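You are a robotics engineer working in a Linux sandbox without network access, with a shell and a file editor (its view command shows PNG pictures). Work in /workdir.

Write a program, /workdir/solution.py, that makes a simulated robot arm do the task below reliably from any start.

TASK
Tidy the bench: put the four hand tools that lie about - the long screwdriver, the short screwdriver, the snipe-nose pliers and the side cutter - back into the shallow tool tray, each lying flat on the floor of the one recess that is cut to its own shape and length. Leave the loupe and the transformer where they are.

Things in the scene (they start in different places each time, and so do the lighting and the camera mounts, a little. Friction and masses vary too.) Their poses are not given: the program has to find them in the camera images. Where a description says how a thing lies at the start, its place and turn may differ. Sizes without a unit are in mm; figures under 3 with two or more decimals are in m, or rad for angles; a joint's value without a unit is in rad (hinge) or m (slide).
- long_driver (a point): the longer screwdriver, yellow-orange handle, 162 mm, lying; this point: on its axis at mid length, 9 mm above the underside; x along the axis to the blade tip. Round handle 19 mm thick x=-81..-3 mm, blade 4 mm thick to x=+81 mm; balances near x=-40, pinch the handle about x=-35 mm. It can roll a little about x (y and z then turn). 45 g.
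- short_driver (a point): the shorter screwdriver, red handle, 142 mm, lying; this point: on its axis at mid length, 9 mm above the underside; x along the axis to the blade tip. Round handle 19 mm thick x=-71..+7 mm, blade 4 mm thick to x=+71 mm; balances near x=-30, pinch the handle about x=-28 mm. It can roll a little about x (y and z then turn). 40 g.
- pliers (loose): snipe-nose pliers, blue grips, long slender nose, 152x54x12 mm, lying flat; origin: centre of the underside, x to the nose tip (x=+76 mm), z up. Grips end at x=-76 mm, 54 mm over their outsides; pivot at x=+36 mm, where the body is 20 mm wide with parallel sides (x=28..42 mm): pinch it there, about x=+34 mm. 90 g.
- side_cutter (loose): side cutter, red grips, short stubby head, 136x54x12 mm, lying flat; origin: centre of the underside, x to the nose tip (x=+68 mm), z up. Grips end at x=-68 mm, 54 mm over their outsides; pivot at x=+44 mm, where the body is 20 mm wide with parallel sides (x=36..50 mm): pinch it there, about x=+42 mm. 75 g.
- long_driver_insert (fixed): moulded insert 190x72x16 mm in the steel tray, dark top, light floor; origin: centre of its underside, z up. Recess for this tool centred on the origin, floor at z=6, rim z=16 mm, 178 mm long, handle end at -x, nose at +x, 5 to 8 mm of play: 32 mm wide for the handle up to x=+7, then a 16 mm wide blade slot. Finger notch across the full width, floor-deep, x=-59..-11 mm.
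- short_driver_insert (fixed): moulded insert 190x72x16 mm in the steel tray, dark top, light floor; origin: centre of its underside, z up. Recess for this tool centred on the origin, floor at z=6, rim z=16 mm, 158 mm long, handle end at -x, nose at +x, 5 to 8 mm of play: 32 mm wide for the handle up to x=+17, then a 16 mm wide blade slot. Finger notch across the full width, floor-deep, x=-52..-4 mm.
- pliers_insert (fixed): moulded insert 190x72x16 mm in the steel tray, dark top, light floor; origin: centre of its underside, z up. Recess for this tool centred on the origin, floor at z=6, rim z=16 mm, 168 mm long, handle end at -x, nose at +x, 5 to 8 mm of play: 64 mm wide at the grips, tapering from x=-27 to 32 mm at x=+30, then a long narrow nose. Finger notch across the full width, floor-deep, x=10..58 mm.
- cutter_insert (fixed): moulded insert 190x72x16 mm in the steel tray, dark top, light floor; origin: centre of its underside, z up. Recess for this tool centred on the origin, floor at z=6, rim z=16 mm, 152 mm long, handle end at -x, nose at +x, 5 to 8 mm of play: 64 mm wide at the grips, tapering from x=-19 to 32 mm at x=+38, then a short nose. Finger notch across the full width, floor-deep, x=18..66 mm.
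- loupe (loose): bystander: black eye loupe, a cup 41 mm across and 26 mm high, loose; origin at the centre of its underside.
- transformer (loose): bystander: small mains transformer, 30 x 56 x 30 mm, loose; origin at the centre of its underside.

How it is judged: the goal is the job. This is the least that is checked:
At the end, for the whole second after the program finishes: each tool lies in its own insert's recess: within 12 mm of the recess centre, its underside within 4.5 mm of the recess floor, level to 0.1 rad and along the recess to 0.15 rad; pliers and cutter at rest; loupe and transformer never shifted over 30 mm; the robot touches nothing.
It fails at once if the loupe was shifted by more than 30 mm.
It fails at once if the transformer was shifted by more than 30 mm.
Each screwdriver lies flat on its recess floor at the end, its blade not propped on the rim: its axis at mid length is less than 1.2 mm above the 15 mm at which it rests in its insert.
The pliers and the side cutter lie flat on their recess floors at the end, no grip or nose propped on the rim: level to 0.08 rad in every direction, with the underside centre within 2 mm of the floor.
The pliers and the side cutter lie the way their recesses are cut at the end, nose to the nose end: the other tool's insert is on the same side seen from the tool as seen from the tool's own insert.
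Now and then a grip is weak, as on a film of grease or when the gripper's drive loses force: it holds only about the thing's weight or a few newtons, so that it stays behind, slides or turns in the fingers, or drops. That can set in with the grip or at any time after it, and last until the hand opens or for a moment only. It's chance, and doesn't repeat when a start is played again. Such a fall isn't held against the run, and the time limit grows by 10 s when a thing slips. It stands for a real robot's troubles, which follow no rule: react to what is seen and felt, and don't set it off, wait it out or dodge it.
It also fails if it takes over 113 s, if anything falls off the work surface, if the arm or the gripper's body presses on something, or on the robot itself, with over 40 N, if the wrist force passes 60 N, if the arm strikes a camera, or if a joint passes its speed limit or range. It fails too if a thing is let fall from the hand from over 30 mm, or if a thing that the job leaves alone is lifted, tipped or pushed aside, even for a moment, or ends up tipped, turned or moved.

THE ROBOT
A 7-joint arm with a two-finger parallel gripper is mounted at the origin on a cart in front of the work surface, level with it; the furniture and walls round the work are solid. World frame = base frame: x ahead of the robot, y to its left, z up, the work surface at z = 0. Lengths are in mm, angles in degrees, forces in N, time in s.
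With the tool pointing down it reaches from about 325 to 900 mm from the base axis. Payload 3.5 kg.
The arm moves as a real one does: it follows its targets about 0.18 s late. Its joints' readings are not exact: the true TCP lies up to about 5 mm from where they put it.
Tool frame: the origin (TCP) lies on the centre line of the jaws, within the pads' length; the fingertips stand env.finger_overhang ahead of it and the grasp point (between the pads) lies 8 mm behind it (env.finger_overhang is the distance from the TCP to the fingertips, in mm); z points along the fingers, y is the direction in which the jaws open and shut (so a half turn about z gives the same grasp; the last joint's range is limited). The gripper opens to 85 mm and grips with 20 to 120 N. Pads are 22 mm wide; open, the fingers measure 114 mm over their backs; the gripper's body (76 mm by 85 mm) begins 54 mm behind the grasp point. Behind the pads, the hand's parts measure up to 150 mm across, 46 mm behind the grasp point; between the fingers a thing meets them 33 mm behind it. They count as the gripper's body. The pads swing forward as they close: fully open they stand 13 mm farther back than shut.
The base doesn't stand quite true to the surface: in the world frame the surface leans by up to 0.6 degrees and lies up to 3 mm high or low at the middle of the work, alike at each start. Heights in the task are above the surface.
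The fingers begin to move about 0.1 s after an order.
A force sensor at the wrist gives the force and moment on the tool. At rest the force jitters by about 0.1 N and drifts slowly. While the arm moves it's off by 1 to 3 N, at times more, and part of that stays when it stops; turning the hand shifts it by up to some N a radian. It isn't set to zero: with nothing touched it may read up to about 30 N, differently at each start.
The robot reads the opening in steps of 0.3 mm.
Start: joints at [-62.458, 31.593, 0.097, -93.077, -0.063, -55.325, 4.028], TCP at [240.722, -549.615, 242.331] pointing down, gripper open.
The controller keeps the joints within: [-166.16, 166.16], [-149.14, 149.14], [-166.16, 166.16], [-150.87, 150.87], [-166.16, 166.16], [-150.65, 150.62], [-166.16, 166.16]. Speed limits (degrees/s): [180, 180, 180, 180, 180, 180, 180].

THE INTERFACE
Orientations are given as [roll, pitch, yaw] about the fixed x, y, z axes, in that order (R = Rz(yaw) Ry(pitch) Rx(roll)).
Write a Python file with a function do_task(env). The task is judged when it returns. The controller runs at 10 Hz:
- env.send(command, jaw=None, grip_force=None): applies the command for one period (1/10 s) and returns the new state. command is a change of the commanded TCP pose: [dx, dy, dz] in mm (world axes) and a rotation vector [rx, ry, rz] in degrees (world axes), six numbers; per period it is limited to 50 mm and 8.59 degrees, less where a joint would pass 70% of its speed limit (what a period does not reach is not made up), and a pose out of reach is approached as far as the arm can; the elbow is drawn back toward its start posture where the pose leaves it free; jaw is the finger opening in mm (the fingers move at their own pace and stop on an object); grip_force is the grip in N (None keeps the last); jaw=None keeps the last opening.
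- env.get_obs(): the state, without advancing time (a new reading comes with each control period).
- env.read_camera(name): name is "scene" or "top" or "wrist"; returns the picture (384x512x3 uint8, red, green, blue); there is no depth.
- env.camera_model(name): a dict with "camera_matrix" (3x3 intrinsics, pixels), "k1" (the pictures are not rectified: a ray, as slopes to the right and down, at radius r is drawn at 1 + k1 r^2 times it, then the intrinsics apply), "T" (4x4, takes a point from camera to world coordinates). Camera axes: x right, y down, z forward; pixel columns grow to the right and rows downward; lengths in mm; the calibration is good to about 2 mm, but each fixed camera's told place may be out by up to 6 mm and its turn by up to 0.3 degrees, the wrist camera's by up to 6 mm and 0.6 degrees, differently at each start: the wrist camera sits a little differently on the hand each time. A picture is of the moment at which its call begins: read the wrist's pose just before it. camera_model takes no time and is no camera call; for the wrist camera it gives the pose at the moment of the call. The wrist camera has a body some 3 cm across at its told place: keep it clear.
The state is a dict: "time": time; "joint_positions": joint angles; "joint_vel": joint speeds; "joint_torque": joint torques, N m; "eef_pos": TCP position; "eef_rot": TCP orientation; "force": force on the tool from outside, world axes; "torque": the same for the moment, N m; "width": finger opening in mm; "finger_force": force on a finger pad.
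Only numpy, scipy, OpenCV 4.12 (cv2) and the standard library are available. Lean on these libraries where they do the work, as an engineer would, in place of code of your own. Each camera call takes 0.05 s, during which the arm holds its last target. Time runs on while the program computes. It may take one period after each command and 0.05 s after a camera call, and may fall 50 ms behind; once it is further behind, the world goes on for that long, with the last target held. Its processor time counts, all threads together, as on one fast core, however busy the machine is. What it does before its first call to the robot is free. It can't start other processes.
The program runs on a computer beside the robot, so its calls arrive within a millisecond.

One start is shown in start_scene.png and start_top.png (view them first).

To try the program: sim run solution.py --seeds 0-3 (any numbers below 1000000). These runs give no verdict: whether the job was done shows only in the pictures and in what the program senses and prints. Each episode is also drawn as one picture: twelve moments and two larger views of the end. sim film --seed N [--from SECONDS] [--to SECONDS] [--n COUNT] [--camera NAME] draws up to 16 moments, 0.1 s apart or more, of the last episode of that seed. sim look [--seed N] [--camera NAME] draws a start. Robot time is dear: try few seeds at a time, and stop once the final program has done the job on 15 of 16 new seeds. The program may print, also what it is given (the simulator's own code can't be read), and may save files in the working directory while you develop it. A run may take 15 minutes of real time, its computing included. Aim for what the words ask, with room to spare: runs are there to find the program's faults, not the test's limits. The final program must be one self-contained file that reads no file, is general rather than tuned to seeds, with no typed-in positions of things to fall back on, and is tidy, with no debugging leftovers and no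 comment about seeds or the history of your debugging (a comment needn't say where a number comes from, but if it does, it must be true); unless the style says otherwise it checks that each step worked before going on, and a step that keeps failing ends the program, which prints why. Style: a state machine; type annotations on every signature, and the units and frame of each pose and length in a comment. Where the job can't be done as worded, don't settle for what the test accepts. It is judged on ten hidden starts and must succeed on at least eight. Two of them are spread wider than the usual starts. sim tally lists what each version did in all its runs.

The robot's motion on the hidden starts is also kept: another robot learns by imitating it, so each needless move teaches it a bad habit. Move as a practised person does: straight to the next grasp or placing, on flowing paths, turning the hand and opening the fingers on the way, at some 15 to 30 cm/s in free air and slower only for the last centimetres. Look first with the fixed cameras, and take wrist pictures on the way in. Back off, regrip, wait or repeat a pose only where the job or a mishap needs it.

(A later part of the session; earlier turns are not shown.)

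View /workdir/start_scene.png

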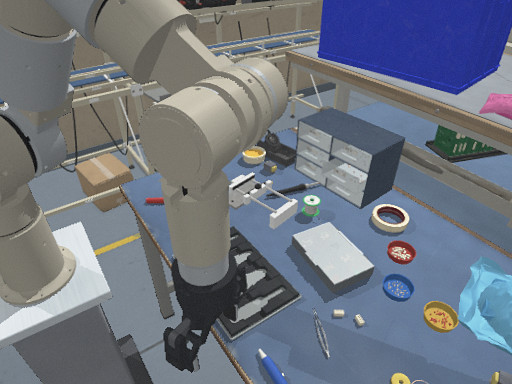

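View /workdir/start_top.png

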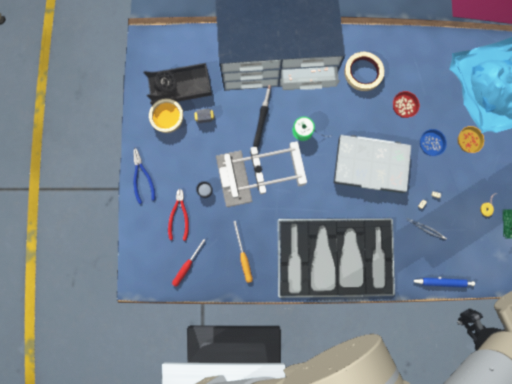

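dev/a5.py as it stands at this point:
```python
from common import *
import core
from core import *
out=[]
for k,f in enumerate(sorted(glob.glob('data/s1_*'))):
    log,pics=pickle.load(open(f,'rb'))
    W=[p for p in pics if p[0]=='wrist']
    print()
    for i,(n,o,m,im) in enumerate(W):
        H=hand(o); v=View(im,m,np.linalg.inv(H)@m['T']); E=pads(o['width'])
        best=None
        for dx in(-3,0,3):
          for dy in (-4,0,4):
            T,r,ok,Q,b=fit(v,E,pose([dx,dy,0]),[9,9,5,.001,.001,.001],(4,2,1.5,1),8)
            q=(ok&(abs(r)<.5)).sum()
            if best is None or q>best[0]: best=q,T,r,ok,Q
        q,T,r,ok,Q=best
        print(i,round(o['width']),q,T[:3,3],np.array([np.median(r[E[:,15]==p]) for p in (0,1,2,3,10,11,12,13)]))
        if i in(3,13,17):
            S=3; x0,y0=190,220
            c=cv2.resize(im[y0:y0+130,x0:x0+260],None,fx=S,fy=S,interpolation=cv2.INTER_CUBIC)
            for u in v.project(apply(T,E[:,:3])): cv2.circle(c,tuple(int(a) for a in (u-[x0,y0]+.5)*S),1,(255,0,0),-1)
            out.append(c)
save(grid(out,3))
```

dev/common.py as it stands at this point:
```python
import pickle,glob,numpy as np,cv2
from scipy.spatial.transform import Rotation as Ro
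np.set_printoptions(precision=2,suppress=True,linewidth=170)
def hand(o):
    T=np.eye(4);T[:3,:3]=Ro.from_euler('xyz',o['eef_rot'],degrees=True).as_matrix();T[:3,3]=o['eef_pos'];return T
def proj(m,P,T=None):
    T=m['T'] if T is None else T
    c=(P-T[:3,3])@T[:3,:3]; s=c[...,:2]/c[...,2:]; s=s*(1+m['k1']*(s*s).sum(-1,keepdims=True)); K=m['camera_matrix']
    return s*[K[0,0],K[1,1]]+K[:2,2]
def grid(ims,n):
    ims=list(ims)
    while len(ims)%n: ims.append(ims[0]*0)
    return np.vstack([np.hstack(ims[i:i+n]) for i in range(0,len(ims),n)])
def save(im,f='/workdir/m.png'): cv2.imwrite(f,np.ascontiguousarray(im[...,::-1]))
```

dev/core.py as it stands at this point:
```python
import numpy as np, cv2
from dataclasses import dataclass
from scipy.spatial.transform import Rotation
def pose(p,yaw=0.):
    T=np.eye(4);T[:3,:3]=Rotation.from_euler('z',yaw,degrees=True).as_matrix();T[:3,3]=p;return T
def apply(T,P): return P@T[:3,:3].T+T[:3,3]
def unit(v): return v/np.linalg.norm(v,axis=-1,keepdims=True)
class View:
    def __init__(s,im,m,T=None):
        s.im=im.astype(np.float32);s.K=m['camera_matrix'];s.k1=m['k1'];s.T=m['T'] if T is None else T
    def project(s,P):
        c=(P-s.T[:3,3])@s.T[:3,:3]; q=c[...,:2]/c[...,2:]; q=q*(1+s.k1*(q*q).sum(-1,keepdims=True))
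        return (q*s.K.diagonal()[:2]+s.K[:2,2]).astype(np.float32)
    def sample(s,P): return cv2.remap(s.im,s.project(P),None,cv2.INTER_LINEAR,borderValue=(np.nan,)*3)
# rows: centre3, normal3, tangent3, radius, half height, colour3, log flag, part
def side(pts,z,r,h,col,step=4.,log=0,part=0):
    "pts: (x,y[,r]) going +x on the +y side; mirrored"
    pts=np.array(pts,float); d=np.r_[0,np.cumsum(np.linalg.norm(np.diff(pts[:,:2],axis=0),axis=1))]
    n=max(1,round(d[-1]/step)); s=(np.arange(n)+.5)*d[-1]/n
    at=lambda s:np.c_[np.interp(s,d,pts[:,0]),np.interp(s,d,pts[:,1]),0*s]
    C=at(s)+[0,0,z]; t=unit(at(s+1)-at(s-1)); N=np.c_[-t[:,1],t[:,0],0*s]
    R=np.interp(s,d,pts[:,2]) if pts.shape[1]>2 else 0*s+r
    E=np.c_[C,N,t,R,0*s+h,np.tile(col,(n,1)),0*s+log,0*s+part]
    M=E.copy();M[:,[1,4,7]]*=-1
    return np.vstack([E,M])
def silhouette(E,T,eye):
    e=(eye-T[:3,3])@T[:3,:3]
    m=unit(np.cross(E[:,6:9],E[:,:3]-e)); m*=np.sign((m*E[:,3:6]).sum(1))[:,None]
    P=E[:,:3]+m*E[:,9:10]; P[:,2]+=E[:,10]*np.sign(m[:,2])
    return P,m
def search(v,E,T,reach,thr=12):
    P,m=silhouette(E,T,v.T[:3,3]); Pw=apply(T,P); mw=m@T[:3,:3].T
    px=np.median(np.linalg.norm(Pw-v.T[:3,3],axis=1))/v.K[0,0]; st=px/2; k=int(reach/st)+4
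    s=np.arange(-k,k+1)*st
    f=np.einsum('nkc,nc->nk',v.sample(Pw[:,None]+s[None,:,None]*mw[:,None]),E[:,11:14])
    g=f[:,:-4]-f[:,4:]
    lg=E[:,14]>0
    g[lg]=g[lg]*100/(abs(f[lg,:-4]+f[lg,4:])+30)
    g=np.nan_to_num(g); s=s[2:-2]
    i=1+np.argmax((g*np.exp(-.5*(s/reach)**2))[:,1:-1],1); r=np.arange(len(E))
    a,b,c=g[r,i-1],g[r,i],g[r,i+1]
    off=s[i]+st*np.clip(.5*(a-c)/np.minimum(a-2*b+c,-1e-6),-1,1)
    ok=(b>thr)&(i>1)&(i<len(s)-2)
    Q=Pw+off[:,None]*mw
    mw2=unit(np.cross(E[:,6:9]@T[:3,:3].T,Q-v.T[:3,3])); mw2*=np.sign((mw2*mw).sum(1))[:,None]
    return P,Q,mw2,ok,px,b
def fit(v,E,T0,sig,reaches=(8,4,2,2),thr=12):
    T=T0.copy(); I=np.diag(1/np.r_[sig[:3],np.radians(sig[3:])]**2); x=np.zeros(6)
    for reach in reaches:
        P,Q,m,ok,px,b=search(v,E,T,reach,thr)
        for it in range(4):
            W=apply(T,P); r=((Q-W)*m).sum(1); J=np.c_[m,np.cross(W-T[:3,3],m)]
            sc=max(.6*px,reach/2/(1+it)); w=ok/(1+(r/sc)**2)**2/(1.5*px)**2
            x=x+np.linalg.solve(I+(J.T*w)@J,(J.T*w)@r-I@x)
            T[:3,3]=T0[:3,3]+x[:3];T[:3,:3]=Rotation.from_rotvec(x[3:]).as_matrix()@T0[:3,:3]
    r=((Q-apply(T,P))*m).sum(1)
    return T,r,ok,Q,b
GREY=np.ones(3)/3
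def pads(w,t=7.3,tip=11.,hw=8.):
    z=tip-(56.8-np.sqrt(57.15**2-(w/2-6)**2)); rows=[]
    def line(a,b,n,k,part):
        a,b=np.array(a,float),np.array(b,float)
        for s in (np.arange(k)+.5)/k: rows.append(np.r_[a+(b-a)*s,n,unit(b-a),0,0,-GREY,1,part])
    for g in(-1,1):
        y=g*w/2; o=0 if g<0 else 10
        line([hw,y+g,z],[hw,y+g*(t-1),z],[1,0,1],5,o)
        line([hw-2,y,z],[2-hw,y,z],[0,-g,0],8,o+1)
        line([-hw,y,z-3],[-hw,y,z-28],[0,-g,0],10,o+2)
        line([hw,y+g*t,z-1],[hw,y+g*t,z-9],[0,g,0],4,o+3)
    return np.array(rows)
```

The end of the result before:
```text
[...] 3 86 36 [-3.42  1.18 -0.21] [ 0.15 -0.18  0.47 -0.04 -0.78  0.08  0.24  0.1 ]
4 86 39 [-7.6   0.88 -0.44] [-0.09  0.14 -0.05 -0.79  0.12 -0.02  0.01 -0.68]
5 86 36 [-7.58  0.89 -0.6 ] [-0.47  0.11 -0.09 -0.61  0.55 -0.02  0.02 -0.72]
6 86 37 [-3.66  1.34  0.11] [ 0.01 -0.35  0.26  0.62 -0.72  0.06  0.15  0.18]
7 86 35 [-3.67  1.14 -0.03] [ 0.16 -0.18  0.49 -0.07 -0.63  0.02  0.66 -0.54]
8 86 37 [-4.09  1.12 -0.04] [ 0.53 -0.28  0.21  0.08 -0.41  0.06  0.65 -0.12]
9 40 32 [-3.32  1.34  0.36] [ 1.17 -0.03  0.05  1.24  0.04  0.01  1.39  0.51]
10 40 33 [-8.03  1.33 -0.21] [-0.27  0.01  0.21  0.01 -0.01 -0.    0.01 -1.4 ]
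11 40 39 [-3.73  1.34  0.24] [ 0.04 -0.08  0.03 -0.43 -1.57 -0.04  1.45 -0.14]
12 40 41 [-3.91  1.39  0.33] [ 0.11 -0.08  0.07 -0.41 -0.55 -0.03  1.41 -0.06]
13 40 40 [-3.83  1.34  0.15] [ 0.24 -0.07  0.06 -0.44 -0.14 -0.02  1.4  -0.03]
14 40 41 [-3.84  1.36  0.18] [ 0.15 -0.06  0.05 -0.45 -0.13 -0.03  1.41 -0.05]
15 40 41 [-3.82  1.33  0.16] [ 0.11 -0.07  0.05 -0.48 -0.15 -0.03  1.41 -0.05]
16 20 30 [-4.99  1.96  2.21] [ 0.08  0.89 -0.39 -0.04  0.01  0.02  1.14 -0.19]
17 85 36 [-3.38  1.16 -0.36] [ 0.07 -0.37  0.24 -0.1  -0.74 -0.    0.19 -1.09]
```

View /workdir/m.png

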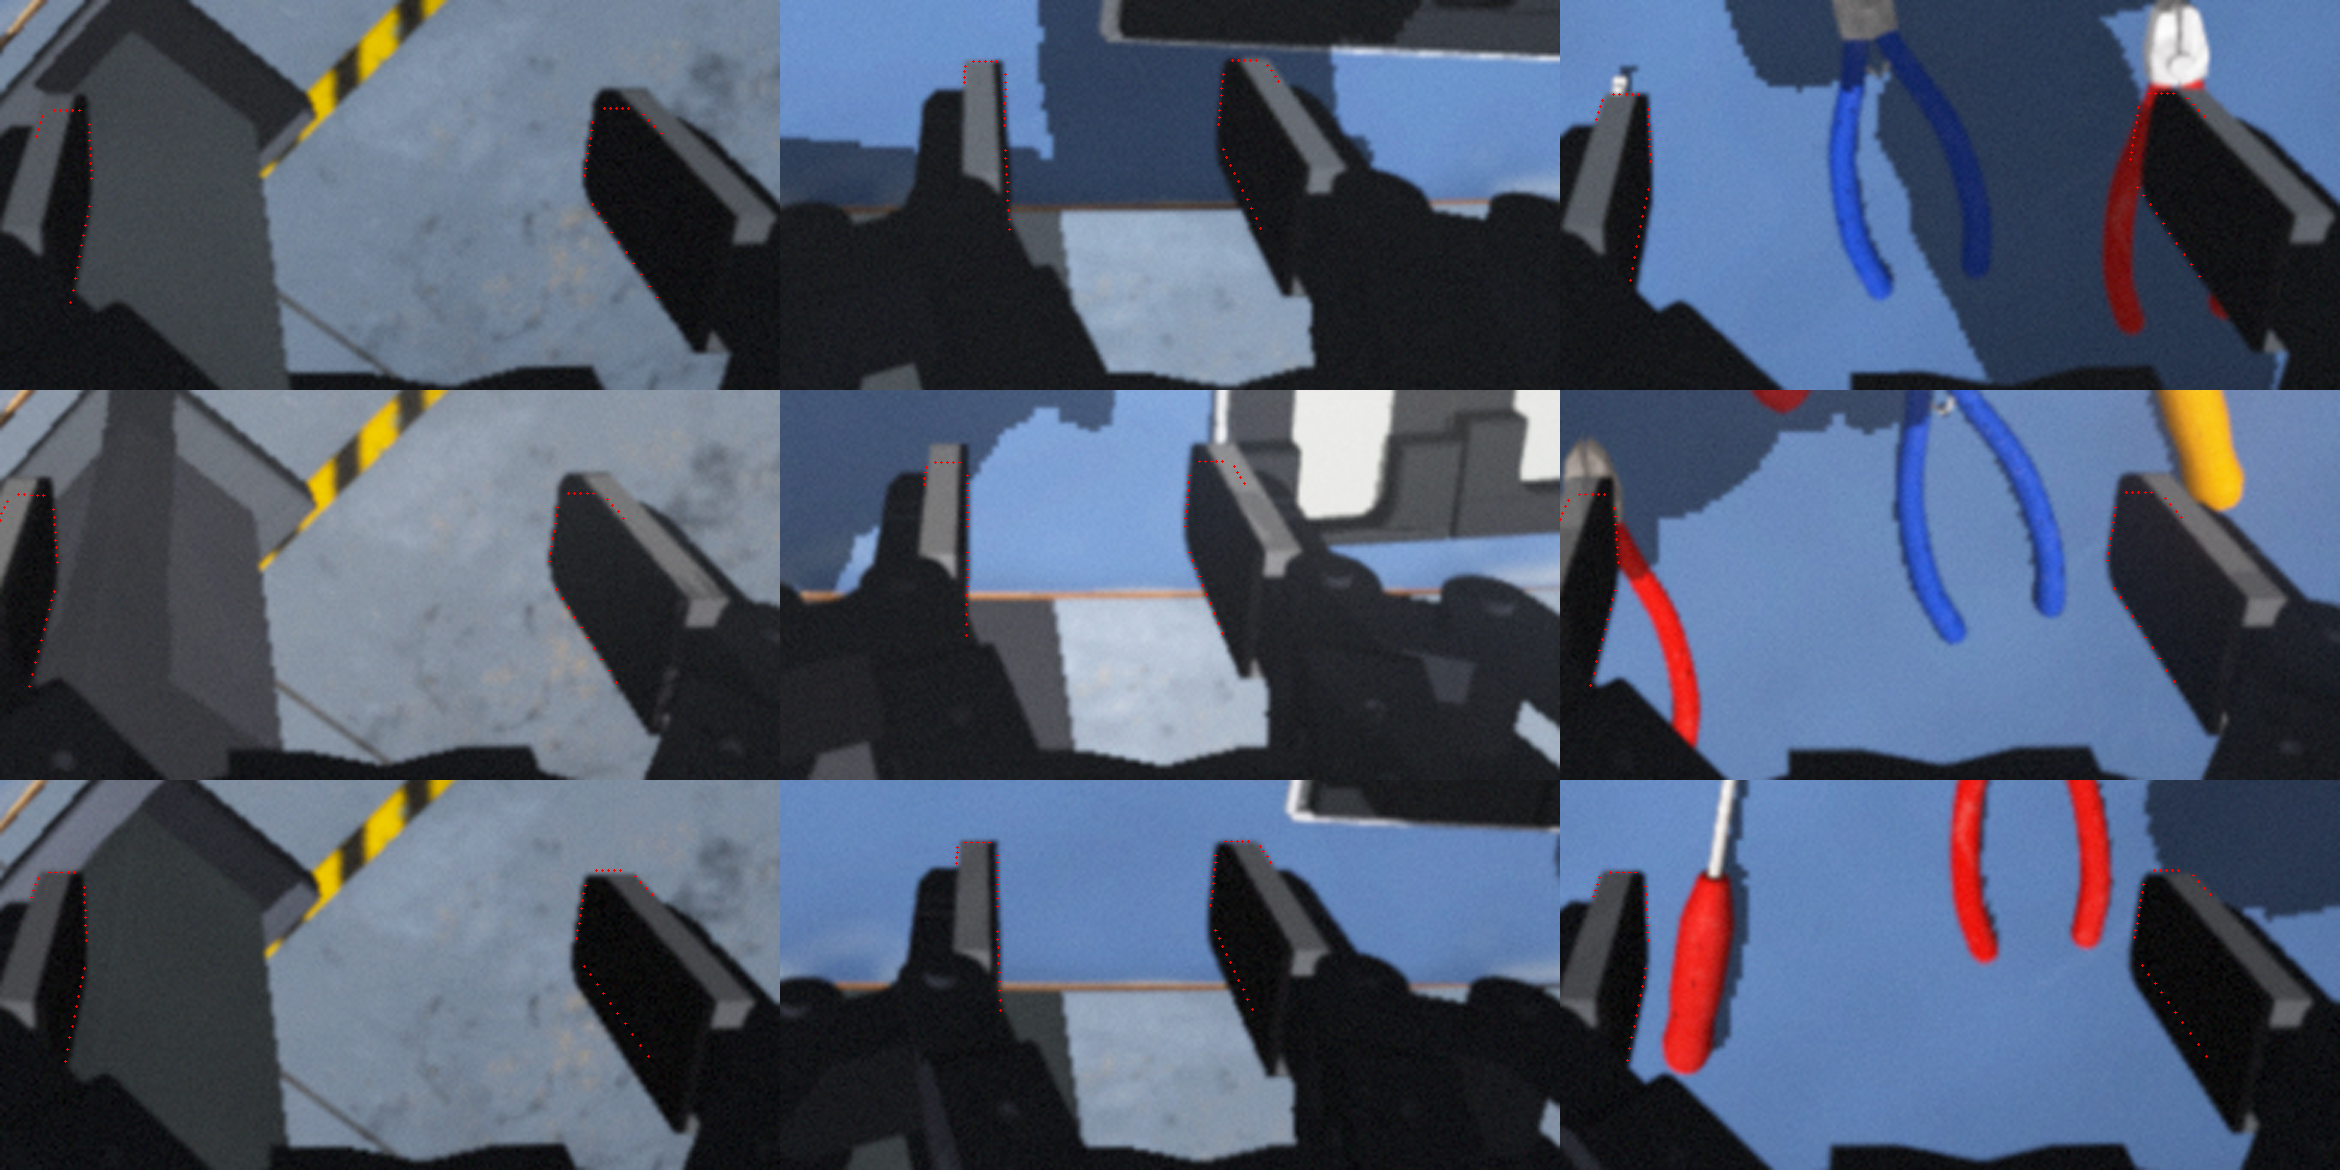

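```bash
cd /workdir; sed -i 's|def pads(w,t=7.3,tip=11.,hw=8.)|def pads(w,t=7.0,tip=11.,hw=10.)|' dev/core.py; sed -i 's/in(-3,0,3)/in(-6,-3,0)/' dev/a5.py; python3 dev/a5.py
cat >> dev/core.py <<'E'
RED=(1,-1,0);ORG=(1,0,-1);BLU=(-1.2,0,.8);STEEL=(1,0,-.4)
def cap(x,ys,z,r,h,col,sg,log=0,part=0):
    return np.array([np.r_[x,y,z,sg,0,0,0,1,0,r,h,col,log,part] for y in ys])
def driver(L,col):
    a=-L/2
    return np.vstack([side([(a+3,0,8.4),(a+8,0,9.0),(a+18,0,8.2),(a+30,0,9),(a+45,0,9.6),(a+58,0,9.4),(a+66,0,8),(a+76,0,5.6)],9,0,0,col),
      side([(a+82,0),(-a-4,0)],9,2,0,STEEL,5,part=1),cap(a,(-3,-1,1,3),9,0,5,col,-1,part=2),cap(a+78,(-3.5,3.5),9,0,3,col,1,part=3),cap(-a,(-.7,.7),9,0,.5,STEEL,1,part=4)])
def plier(L,piv,col,head):
    a=-L/2; g=np.array([(a+4,18.5),(a+16,21.3),(a+32,22.5),(a+48,20.5),(a+64,16.5),(a+80,11.5),(piv-10,5.3)])
    o=side(g,6,4.5,0,col,5); i=o.copy(); i[:,3:6]*=-1; i[:,15]=5; i=i[abs(i[:,1])>7]
    return np.vstack([o,i,side(head,6,0,4,STEEL,4,part=1),cap(a+3,(-19,-17,17,19),6,3,0,col,-1,part=2),cap(-a,(-.7,.7),6,0,2,STEEL,1,part=4)])
TOOLS=dict(long=driver(162,ORG),short=driver(142,RED),pliers=plier(152,36,BLU,[(29,9.7),(42,10),(58,6.5),(74,2.3)]),cutter=plier(136,44,RED,[(37,9.7),(50,10),(58,8.5),(66,4.5)]))
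def recess(L,pts,notch):
    S=np.vstack([side(p,11,0,-5,GREY,6,1,k) for k,p in enumerate(pts)]); n=(S[:,0]>notch[0])&(S[:,0]<notch[1]); S[n,2]=6;S[n,10]=0
    w=pts[0][0][1]-9
    return np.vstack([S,cap(-L/2,np.linspace(-w,w,6),11,0,-5,GREY,-1,1,8),cap(L/2,(-3,-1,1,3),11,0,-5,GREY,1,1,9)])
REC=dict(long=recess(178,[[(-80,16),(-2,16)],[(12,8),(84,8)]],(-59,-11)),short=recess(158,[[(-70,16),(8,16)],[(22,8),(74,8)]],(-52,-4)),
 pliers=recess(168,[[(-72,32),(-27,32),(30,16),(48,15),(78,8)]],(10,58)),cutter=recess(152,[[(-64,32),(-19,32),(38,16),(56,16),(70,11)]],(18,66)))
E
cat > dev/a6.py <<'E'
from common import *
from core import *
off=[(-3.8,2.3,-1),(-3.1,-3.9,-1.5),(-5.7,1.2,0)]
top=[dict(long=(140,265,78),short=(196,181,100),pliers=(184,241,102),cutter=(223,251,99),tray=(323,249,88)),
 dict(long=(208,202,113),short=(145,197,131),pliers=(184,226,105),cutter=(140,251,90),tray=(329,249,93)),
 dict(long=(258,210,103),short=(157,235,82),pliers=(129,195,100),cutter=(197,219,97),tray=(342,237,89))]
order=[['cutter','short','long','pliers'],['long','short','pliers','cutter'],['cutter','long','pliers','short']]
def back(m,u,z):
    q=cv2.undistortPoints(np.array([[u]],float),m['camera_matrix'],np.array([m['k1'],0,0,0]))[0,0]; d=m['T'][:3,:3]@np.r_[q,1]; return m['T'][:3,3]+d*(z-m['T'][2,3])/d[2]
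res={};out=[]
def show(T): return np.r_[T[:3,3],Ro.from_matrix(T[:3,:3]).as_euler('xyz',degrees=True)]
for k,f in enumerate(sorted(glob.glob('data/s1_*'))):
    log,pics=pickle.load(open(f,'rb')); W=[p for p in pics if p[0]=='wrist']; tv=View(pics[0][3],pics[0][2])
    M=dict(TOOLS); parts=[]
    for j,n in enumerate(order[k]):
        E=REC[n].copy(); E[:,1]+=(1.5-j)*74; parts.append(E)
    M['tray']=np.vstack(parts); ims=[w[3].copy() for w in W]
    for n,E in M.items():
        u=top[k][n]; T=pose(back(pics[0][2],u[:2],6)*[1,1,0],u[2]-90)
        T,r,ok,Q,b=fit(tv,E,T,[9,9,.1,.01,.01,9],(8,6,4,3)); print(k,n,'top',show(T),(ok&(abs(r)<1.5)).mean().round(2))
        T0=T
        for i,(_,o,m,im) in enumerate(W):
            H=hand(o); v=View(im,m,H@pose(-np.array(off[k]))@np.linalg.inv(H)@m['T'])
            u=v.project(apply(T0,E[:,:3]))
            if ((u>0)&(u<[512,330])).all(1).mean()<.93: continue
            best=None
            for d in [(0,0),(6,0),(-6,0),(0,6),(0,-6),(6,6),(-6,6),(6,-6),(-6,-6)]:
                T,r,ok,Q,b=fit(v,E,pose([*d,0])@T0,[9,9,5,1,1,3],(8,6,4,3,3)); q=(ok&(abs(r)<1)).mean()
                if best is None or q>best[0]: best=q,T,r,ok
            q,T,r,ok=best
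            print('    ',i,show(T),round(q,2),o['eef_pos'].round(),round(np.abs(o['joint_vel']).max()))
            if q>.5:
                rr=np.where(ok,r,np.nan)
                if n=='tray':
                    c=0
                    for nn in order[k]: res.setdefault('r'+nn,[]).append(rr[c:c+len(REC[nn])]); c+=len(REC[nn])
                else: res.setdefault(n,[]).append(rr)
            for u in v.project(apply(T,silhouette(E,T,v.T[:3,3])[0])): cv2.circle(ims[i],tuple(int(round(a)) for a in u),0,(0,255,0),-1)
    out+=[cv2.resize(ims[i],None,fx=1.3,fy=1.3) for i in (8,15,16)]
save(grid(out,3))
for n,R in res.items():
    E=TOOLS[n] if n in TOOLS else REC[n[1:]]; r=np.nanmedian(R,0); print(n,len(R))
    for p in np.unique(E[:,15]):
        s=E[:,15]==p; xs=np.unique(E[s,0].round(1)); print('  part',p,' '.join('%.0f:%+.1f'%(x,np.nanmean(r[s&(E[:,0].round(1)==x)])) for x in xs))
E
python3 dev/a6.py 2>/dev/null
```

View /workdir/m.png

```text

0 86 45 [-4.    2.12 -2.08] [-0.55 -0.17 -0.02 -0.07 -0.27  0.08 -0.11  0.61]
1 86 47 [-4.01  2.07 -2.08] [-0.62 -0.15 -0.01 -0.13 -0.34  0.08 -0.16  0.76]
2 86 45 [-3.98  2.17 -1.94] [-0.88 -0.21  0.05 -0.07 -0.19  0.12 -0.08  0.65]
3 86 40 [-3.77  2.14 -1.93] [ 0.87 -0.17  0.14 -0.06 -0.62  0.07 -0.02  0.46]
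4 86 37 [-3.85  2.12 -2.01] [ 1.17 -0.12  0.15  1.34 -0.51  0.09 -0.05  0.6 ]
5 86 43 [-3.85  2.12 -2.  ] [ 0.37 -0.11  0.1  -0.05 -0.43  0.13 -0.06  0.45]
6 86 37 [-3.78  2.1  -1.95] [ 0.77 -0.22  0.15 -0.   -0.69  0.08 -0.04  0.54]
7 86 39 [-3.94  2.19 -1.91] [ 1.22 -0.21  0.16 -1.26 -0.51  0.09 -0.05  0.54]
8 86 40 [-3.59  2.05 -1.99] [ 0.59 -0.07  0.09  1.22 -0.81  0.06  0.01  0.45]
9 40 30 [-6.39  3.28  2.25] [ 0.24 -0.02  0.36 -1.05 -1.58  0.1   0.04 -0.74]
10 40 28 [-6.24  3.25  1.9 ] [ 1.47 -0.14  0.35 -1.04 -1.39  0.04  0.05 -1.29]
11 40 32 [-6.29  3.22  1.85] [ 1.44 -0.28  0.36  0.26 -1.42 -0.    0.04 -1.43]
12 40 37 [-5.17  2.59 -0.65] [-0.05  0.05  0.98  0.14 -1.4   0.09 -0.18 -1.33]
13 40 38 [-5.49  2.74  0.01] [-0.1  -0.07  0.71  0.35 -1.39  0.15 -0.14 -0.94]
14 40 40 [-5.74  2.85  0.47] [-0.05 -0.29  0.47  0.45 -1.43  0.03 -0.02 -1.  ]
15 40 38 [-6.18  3.02  0.83] [-0.07 -0.26  0.47  0.68 -1.11  0.08 -0.03 -1.17]
16 20 23 [-6.05  2.9   1.25] [ 0.26  0.19  0.22 -1.2  -1.21  0.05  0.02 -1.31]
17 85 46 [-3.79  1.97 -2.08] [-1.03 -0.22  0.05 -0.3  -0.38  0.05 -0.01  0.66]

0 86 49 [-3.1  -3.98 -1.74] [-0.22 -0.04  0.04  0.2  -0.05  0.08 -0.08  0.59]
1 86 49 [-3.08 -3.98 -1.67] [-0.28 -0.03  0.02  0.09 -0.1   0.06 -0.07  0.56]
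2 86 48 [-3.13 -3.97 -1.66] [-0.21 -0.02 -0.02  0.21 -0.1   0.05 -0.09  0.6 ]
3 86 41 [-3.21 -3.87 -1.41] [-0.23 -0.07  0.04  1.17 -0.05  0.03 -0.08  0.54]
4 86 41 [-3.26 -3.85 -1.3 ] [ 1.34 -0.11  0.08 -1.18 -0.12  0.04 -0.05  0.62]
5 86 41 [-3.24 -3.86 -1.38] [ 0.71 -0.14  0.04 -1.32 -0.12  0.04 -0.03  0.71]
6 86 41 [-3.16 -3.86 -1.35] [ 1.13 -0.13  0.07 -1.37 -0.12  0.01 -0.02  0.42]
7 86 36 [-3.24 -3.86 -1.44] [ 0.64 -0.08  0.04 -1.28 -0.25  0.21 -0.07  0.68]
8 86 41 [-3.26 -3.83 -1.2 ] [ 0.8  -0.17  0.06 -1.33 -0.49  0.07 -0.07  0.71]
9 40 41 [-2.78 -4.04 -2.9 ] [ 0.2  -0.05  0.08 -0.44 -0.24  0.    0.06  0.12]
10 40 41 [-3.32 -3.84 -1.71] [-1.36  0.13 -0.09 -1.47 -0.19  0.13 -0.03  0.16]
11 40 38 [-3.12 -3.77 -0.63] [-0.47  0.09 -0.1  -1.89 -1.91 -0.    0.03  0.05]
12 40 38 [-2.49 -4.06 -1.53] [ 0.69 -0.07  0.02  0.98  1.41 -0.03 -0.02 -0.05]
13 40 37 [-2.68 -4.05 -2.48] [ 1.29 -0.1  -0.01  1.37 -0.49  0.01 -0.04 -1.38]
14 40 36 [-2.66 -4.05 -2.41] [ 1.13  0.01 -0.03  1.37 -0.13  0.02 -0.06  0.16]
15 40 36 [-2.63 -4.06 -2.47] [ 1.35  0.01 -0.04  1.14 -0.1   0.02 -0.05  0.17]
16 20 29 [-5.1  -2.98  1.91] [ 1.4   0.63  0.71 -1.52  0.1   0.02  0.03  0.08]
17 85 44 [-3.1  -3.98 -2.09] [-0.22 -0.09  0.02 -0.91 -0.05  0.18 -0.11 -1.04]

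0 86 45 [-5.47  0.79 -0.73] [ 0.08  0.11 -0.09 -0.1  -0.55 -0.02  0.03  0.59]
1 86 44 [-5.48  0.81 -0.74] [ 0.09  0.19 -0.14 -0.13 -0.52 -0.07  0.05  0.61]
2 86 45 [-5.51  0.87 -0.56] [ 0.05  0.08 -0.07 -0.02 -0.83 -0.1   0.1   0.57]
3 86 43 [-5.49  0.91 -0.39] [ 0.21  0.14 -0.05  0.01 -0.74 -0.12  0.07  0.55]
4 86 37 [-5.68  0.89 -0.65] [-1.33  0.11 -0.06 -0.08 -0.55  0.02 -0.01  0.71]
5 86 40 [-5.71  0.91 -0.64] [-1.35  0.15 -0.15  0.07 -0.45  0.02 -0.03  0.76]
6 86 41 [-5.48  0.91 -0.42] [ 0.18  0.11 -0.09  1.32 -0.74 -0.11  0.1   0.55]
7 86 44 [-5.56  0.9  -0.14] [ 0.17  0.03 -0.13 -0.05 -0.65 -0.07  0.06 -0.4 ]
8 86 46 [-5.57  0.9  -0.36] [ 0.22  0.12 -0.3  -0.05 -0.69 -0.08  0.04 -0.41]
9 40 37 [-5.86  1.34  0.78] [ 1.39 -0.    0.15 -0.03  0.38 -0.13  0.1  -0.3 ]
10 40 35 [-5.98  1.31  0.02] [-1.37 -0.03  0.22  1.24 -0.03  0.01  0.02 -1.38]
11 40 46 [-5.86  1.39  0.33] [ 0.06 -0.06  0.12 -0.12 -1.13 -0.04  0.16  0.1 ]
12 40 47 [-5.87  1.42  0.27] [ 0.11 -0.09  0.16 -0.13 -0.56  0.01  0.16  0.17]
13 40 48 [-5.94  1.4   0.38] [ 0.15 -0.06  0.16 -0.13 -0.45  0.    0.1   0.22]
14 40 49 [-5.85  1.38  0.17] [ 0.18 -0.08  0.04 -0.16 -0.16 -0.02  0.24  0.17]
15 40 49 [-5.77  1.37  0.1 ] [ 0.1  -0.07  0.14 -0.2  -0.49  0.02  0.2   0.15]
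16 20 38 [-5.92  1.42  0.07] [ 0.07  0.74  1.42 -0.09  0.   -0.05  0.21  0.02]
17 85 42 [-5.36  0.8  -0.75] [ 0.24  0.04 -0.23 -0.17 -0.69 -0.16  0.06 -1.12]
0 long top [430.22 209.88   0.     0.    -0.   -10.59] 0.88
     14 [425.29 212.92   2.47  -0.     0.07  -9.72] 0.99 [426.   2. 122.] 28
     15 [425.12 212.67   2.4   -0.     0.06  -9.88] 0.99 [429.  48. 116.] 0
     16 [424.65 212.56   1.66  -0.     0.05 -10.15] 0.99 [429. 148. 116.] 1
0 short top [648.74  71.12   0.     0.    -0.    12.9 ] 0.86
     17 [642.61  74.56   0.62  -0.01   0.01  13.4 ] 1.0 [559. 129. 135.] 1
0 pliers top [497.33 106.42   0.     0.     0.    14.21] 0.89
     12 [495.66 110.4    1.16   0.24   0.08  14.19] 0.73 [ 419. -102.  136.] 1
     13 [494.88 110.15   1.1    0.22   0.1   14.3 ] 0.72 [421. -78. 133.] 23
     14 [495.64 109.76   1.24   0.1    0.1   14.09] 0.72 [426.   2. 122.] 28
     15 [494.34 109.34   1.46   0.04   0.09  14.27] 0.71 [429.  48. 116.] 0
     16 [495.21 109.39  -0.14  -0.04   0.05  13.49] 0.7 [429. 148. 116.] 1
     17 [492.49 109.65  -0.3    0.01  -0.02  14.35] 0.77 [559. 129. 135.] 1
0 cutter top [470.34   2.12   0.     0.     0.     9.01] 0.92
     11 [471.02   6.24   1.09   0.08   0.03   9.27] 0.66 [ 420. -179.  118.] 29
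     12 [470.12   5.4    1.86   0.06   0.05   9.18] 0.71 [ 419. -102.  136.] 1
     13 [469.52   5.12   2.24   0.03   0.07   9.06] 0.71 [421. -78. 133.] 23
     14 [469.23   5.71   2.19  -0.05   0.1    9.23] 0.73 [426.   2. 122.] 28
     15 [470.08   6.13   0.95  -0.02   0.04   9.48] 0.72 [429.  48. 116.] 0
     16 [468.86   5.31  -0.56   0.01   0.02   8.7 ] 0.75 [429. 148. 116.] 1
     17 [463.55   5.37  -0.22  -0.02   0.08   9.49] 0.37 [559. 129. 135.] 1
0 tray top [ 474.69 -254.06   -0.      0.     -0.     -3.52] 0.64
     4 [ 474.21 -250.25    5.31   -0.19   -0.1    -3.1 ] 0.67 [ 323. -423.  212.] 17
     5 [ 475.61 -249.28    1.61    0.47    0.14   -3.12] 0.73 [ 358. -367.  199.] 18
     6 [ 474.33 -250.05    1.96    0.43    0.15   -3.16] 0.73 [ 390. -318.  187.] 16
     7 [ 473.71 -250.55    1.64    0.43    0.15   -3.22] 0.67 [ 412. -284.  179.] 11
     8 [ 473.46 -250.65    1.71    0.44    0.1    -3.21] 0.65 [ 419. -271.  175.] 4
     9 [ 473.05 -250.6     2.83    0.29    0.12   -3.43] 0.71 [ 420. -271.   96.] 3
     10 [ 473.83 -250.93    2.2     0.36    0.09   -3.31] 0.67 [ 419. -252.  100.] 17
1 long top [562.29  25.05   0.    -0.    -0.    21.85] 0.8
     17 [565.15  21.31   0.96   0.01   0.08  22.23] 0.99 [559. 129. 135.] 1
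1 short top [578.49 186.     0.     0.     0.    41.24] 0.8
     17 [580.29 181.93  -0.07   0.01  -0.06  41.9 ] 1.0 [559. 129. 135.] 1
1 pliers top [507.67  86.05   0.     0.     0.    17.82] 0.9
     12 [510.15  82.77  -1.87   0.03   0.1   18.35] 0.7 [ 419. -102.  136.] 1
     13 [513.76  83.11   0.11   0.09   0.08  18.7 ] 0.7 [421. -78. 133.] 23
     14 [513.76  82.99   0.18   0.07   0.11  18.49] 0.71 [426.   2. 122.] 28
     15 [512.66  82.38  -0.18   0.03   0.12  17.97] 0.78 [429.  48. 116.] 0
     16 [512.37  83.41   0.93  -0.     0.04  18.4 ] 0.7 [429. 148. 116.] 1
     17 [513.93  83.54   1.03   0.     0.11  18.25] 0.71 [559. 129. 135.] 1
1 cutter top [441.88 202.85   0.     0.     0.     4.69] 0.88
     14 [447.76 199.15   0.23   0.11  -0.01   5.9 ] 0.75 [426.   2. 122.] 28
     15 [448.93 199.29  -0.23  -0.    -0.02   5.33] 0.72 [429.  48. 116.] 0
     16 [447.9  199.1    0.47   0.03   0.04   5.14] 0.73 [429. 148. 116.] 1
1 tray top [ 435.93 -281.27   -0.      0.      0.      2.45] 0.69
     2 [ 442.67 -285.36    2.86   -0.59   -0.45    2.39] 0.5 [ 260. -520.  235.] 15
     3 [ 442.1  -286.49    3.31   -0.41   -0.2     2.78] 0.5 [ 288. -477.  225.] 18
     4 [ 442.03 -285.33    2.07   -0.66   -0.15    2.64] 0.62 [ 323. -423.  212.] 17
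     5 [ 441.72 -285.65    1.5    -0.49    0.19    2.79] 0.64 [ 358. -367.  199.] 18
     6 [ 441.94 -285.87    0.38   -0.33   -0.21    2.53] 0.61 [ 390. -318.  187.] 16
     7 [ 441.41 -286.36    0.28   -0.13    0.01    2.55] 0.63 [ 412. -284.  179.] 11
     8 [ 440.8  -286.52    0.33   -0.05    0.32    2.72] 0.66 [ 419. -271.  175.] 4
     9 [ 442.01 -286.5     0.82    0.11    0.08    2.78] 0.68 [ 419. -271.   96.] 3
     10 [ 441.47 -286.66    0.79    0.2     0.25    2.76] 0.68 [ 419. -252.  100.] 17
2 long top [558.64 -96.43   0.    -0.    -0.    13.08] 0.82
     17 [550.58 -99.55  -0.38  -0.01  -0.13  11.58] 0.42 [559. 129. 135.] 1
2 short top [496.39 167.24   0.    -0.    -0.    -9.32] 0.82
     13 [493.96 167.23  -0.65   0.    -0.16  -7.96] 0.71 [421. -78. 133.] 23
     14 [492.94 167.6   -0.49  -0.    -0.08  -8.32] 0.98 [426.   2. 122.] 28
     15 [492.37 166.91  -0.17   0.    -0.05  -8.53] 1.0 [429.  48. 116.] 0
     16 [491.14 166.85  -0.07   0.    -0.06  -8.91] 1.0 [429. 148. 116.] 1
     17 [491.25 168.01  -0.3    0.     0.01  -8.96] 0.97 [559. 129. 135.] 1
2 pliers top [611.81 246.68   0.     0.     0.    11.78] 0.85
     17 [610.6  246.39  -0.93  -0.04   0.02  10.8 ] 0.63 [559. 129. 135.] 1
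2 cutter top [539.53  64.65   0.     0.     0.     9.35] 0.89
     17 [537.65  65.75   1.05  -0.04   0.03   8.73] 0.74 [559. 129. 135.] 1
2 tray top [ 478.34 -315.1    -0.      0.     -0.     -2.76] 0.72
     0 [ 477.08 -315.34    0.06   -0.64   -0.29   -3.34] 0.65 [ 242. -548.  237.] 0
     1 [ 477.55 -315.32    0.08   -0.66   -0.36   -3.48] 0.59 [ 243. -546.  239.] 6
     2 [ 476.71 -314.85    0.59   -0.64   -0.28   -3.19] 0.59 [ 260. -520.  235.] 15
     3 [ 476.77 -314.26    0.73   -0.59   -0.39   -3.15] 0.59 [ 288. -477.  225.] 18
     4 [ 476.42 -313.93    1.27   -0.67   -0.2    -3.21] 0.6 [ 323. -423.  212.] 17
     5 [ 475.8  -314.18    0.98   -0.01   -0.09   -3.28] 0.69 [ 358. -367.  199.] 18
     6 [ 476.16 -314.61    1.33    0.3    -0.19   -3.04] 0.65 [ 390. -318.  187.] 16
     7 [ 475.98 -314.78    1.92    0.17   -0.23   -3.02] 0.64 [ 412. -284.  179.] 11
     8 [ 479.34 -315.37    1.2    -0.05   -0.03   -3.21] 0.65 [ 419. -271.  175.] 4
     9 [ 475.74 -314.11    2.34    0.13   -0.21   -3.08] 0.69 [ 419. -271.   96.] 3
long 4
  part 0.0 -76:-0.3 -72:+0.2 -68:+0.1 -64:+0.0 -60:-0.3 -56:-0.2 -52:+0.0 -48:+0.2 -44:-0.1 -40:-0.2 -35:-0.3 -31:-0.2 -27:-0.3 -23:-0.0 -19:+0.1 -15:-0.1 -11:-0.2 -7:-0.1
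  part 1.0 4:-0.1 9:-0.1 14:-0.0 19:-0.0 24:+0.0 29:-0.0 34:+0.0 39:+0.0 44:+0.0 49:-0.1 54:-0.1 59:-0.1 64:-0.0 69:-0.0 74:-0.0
  part 2.0 -81:+0.1
  part 3.0 -3:-1.3
  part 4.0 81:+0.2
short 7
  part 0.0 -66:-0.2 -62:+0.1 -58:+0.2 -54:+0.0 -50:-0.3 -46:-0.2 -42:-0.0 -38:+0.2 -34:-0.0 -30:-0.2 -25:-0.4 -21:-0.3 -17:-0.2 -13:-0.2 -9:+0.1 -5:-0.2 -1:-0.1 3:-0.1
  part 1.0 14:-0.0 19:+0.0 24:+0.0 29:-0.0 34:+0.0 39:+0.0 44:-0.1 49:-0.0 54:-0.0 59:+0.0 64:+0.0
  part 2.0 -71:-0.0
  part 3.0 7:-0.6
  part 4.0 71:+0.1
pliers 13
  part 0.0 -70:+0.3 -65:+0.3 -60:+0.2 -55:+0.2 -50:+0.1 -45:-0.2 -40:-0.1 -35:+0.1 -30:+0.1 -25:+0.3 -20:+0.7 -15:+0.7 -10:+0.5 -5:+0.3 -1:-0.2 4:-0.6 9:-1.2 14:-1.5 19:-1.6 24:-2.0
  part 1.0 31:-0.5 35:-0.5 39:-0.8 44:-1.2 48:-0.9 52:-0.8 56:-0.6 60:-0.4 64:-0.3 68:-0.5 72:-1.6
  part 2.0 -73:+2.8
  part 4.0 76:-3.3
  part 5.0 -70:-0.0 -65:-0.1 -60:+0.2 -55:-0.0 -50:+0.1 -45:+0.5 -40:+0.3 -35:-0.0 -30:-0.2 -25:-0.6 -20:-1.0 -15:-1.2 -10:-1.2 -5:-1.1 -1:-0.8 4:-0.5 9:-0.2 14:-0.2 19:-0.0
cutter 10
  part 0.0 -62:+0.6 -57:+0.6 -52:+0.4 -47:+0.5 -42:+0.3 -37:-0.1 -32:-0.1 -27:+0.2 -22:+0.2 -17:+0.5 -12:+0.7 -7:+0.7 -2:+0.5 3:+0.1 7:-0.3 12:-0.7 17:-1.2 22:-1.6 27:-1.9 32:-2.3
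  part 1.0 39:-0.7 43:-0.6 46:-1.2 50:-2.0 54:-2.1 58:-2.1 61:-2.7 64:-2.9
  part 2.0 -65:+3.2
  part 4.0 68:-4.3
  part 5.0 -62:+0.3 -57:+0.3 -52:+0.6 -47:+0.3 -42:+0.4 -37:+0.8 -32:+0.7 -27:+0.3 -22:+0.2 -17:-0.1 -12:-0.5 -7:-0.7 -2:-0.6 3:-0.5 7:-0.2 12:+0.1 17:+0.5 22:+0.2 27:+0.5
rcutter 25
  part 0.0 -61:+0.8 -55:+0.7 -49:+0.6 -43:+0.5 -37:+0.6 -31:+0.6 -25:+0.7 -19:+0.5 -14:+0.7 -8:+1.1 -2:+1.4 4:+1.7 9:+1.5 15:+1.4 21:+1.1 27:+0.8 32:+0.5 38:+0.5 44:+0.1 50:-0.2 56:-0.5 62:+0.7 67:+0.6
  part 8.0 -76:+0.6
  part 9.0 76:-0.0
rshort 25
  part 0.0 -67:+0.3 -61:+0.3 -55:+0.5 -49:+0.6 -43:+0.5 -37:+0.5 -31:+0.4 -25:+0.5 -19:+0.5 -13:+0.5 -7:+0.5 -1:+0.2 5:+0.2
  part 1.0 25:+0.3 31:+0.3 36:+0.2 42:+0.2 48:+0.2 54:+0.2 60:+0.2 65:+0.3 71:+0.2
  part 8.0 -79:+0.9
  part 9.0 79:+0.3
rlong 25
  part 0.0 -77:+0.6 -71:+0.7 -65:+0.6 -59:+1.0 -53:+0.6 -47:+0.6 -41:+0.6 -35:+0.7 -29:+0.6 -23:+0.6 -17:+0.5 -11:+0.7 -5:+0.8
  part 1.0 15:+0.8 21:+0.7 27:+0.7 33:+0.7 39:+0.7 45:+0.7 51:+0.5 57:+0.7 63:+0.7 69:+0.7 75:+0.5 81:+0.5
  part 8.0 -89:+0.8
  part 9.0 89:+0.3
rpliers 25
  part 0.0 -69:+0.4 -63:+0.3 -57:+0.4 -51:+0.3 -46:+0.5 -40:+0.5 -34:+0.5 -28:+0.4 -22:+0.5 -16:+1.0 -11:+1.4 -5:+1.7 0:+1.6 6:+1.4 12:+1.1 18:+1.1 23:+0.8 29:+0.5 35:+0.3 41:-0.2 46:-0.4 52:-0.2 58:+0.3 64:+0.8 69:+1.2 75:+1.0
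  part 8.0 -84:+0.5
  part 9.0 84:+0.1
```

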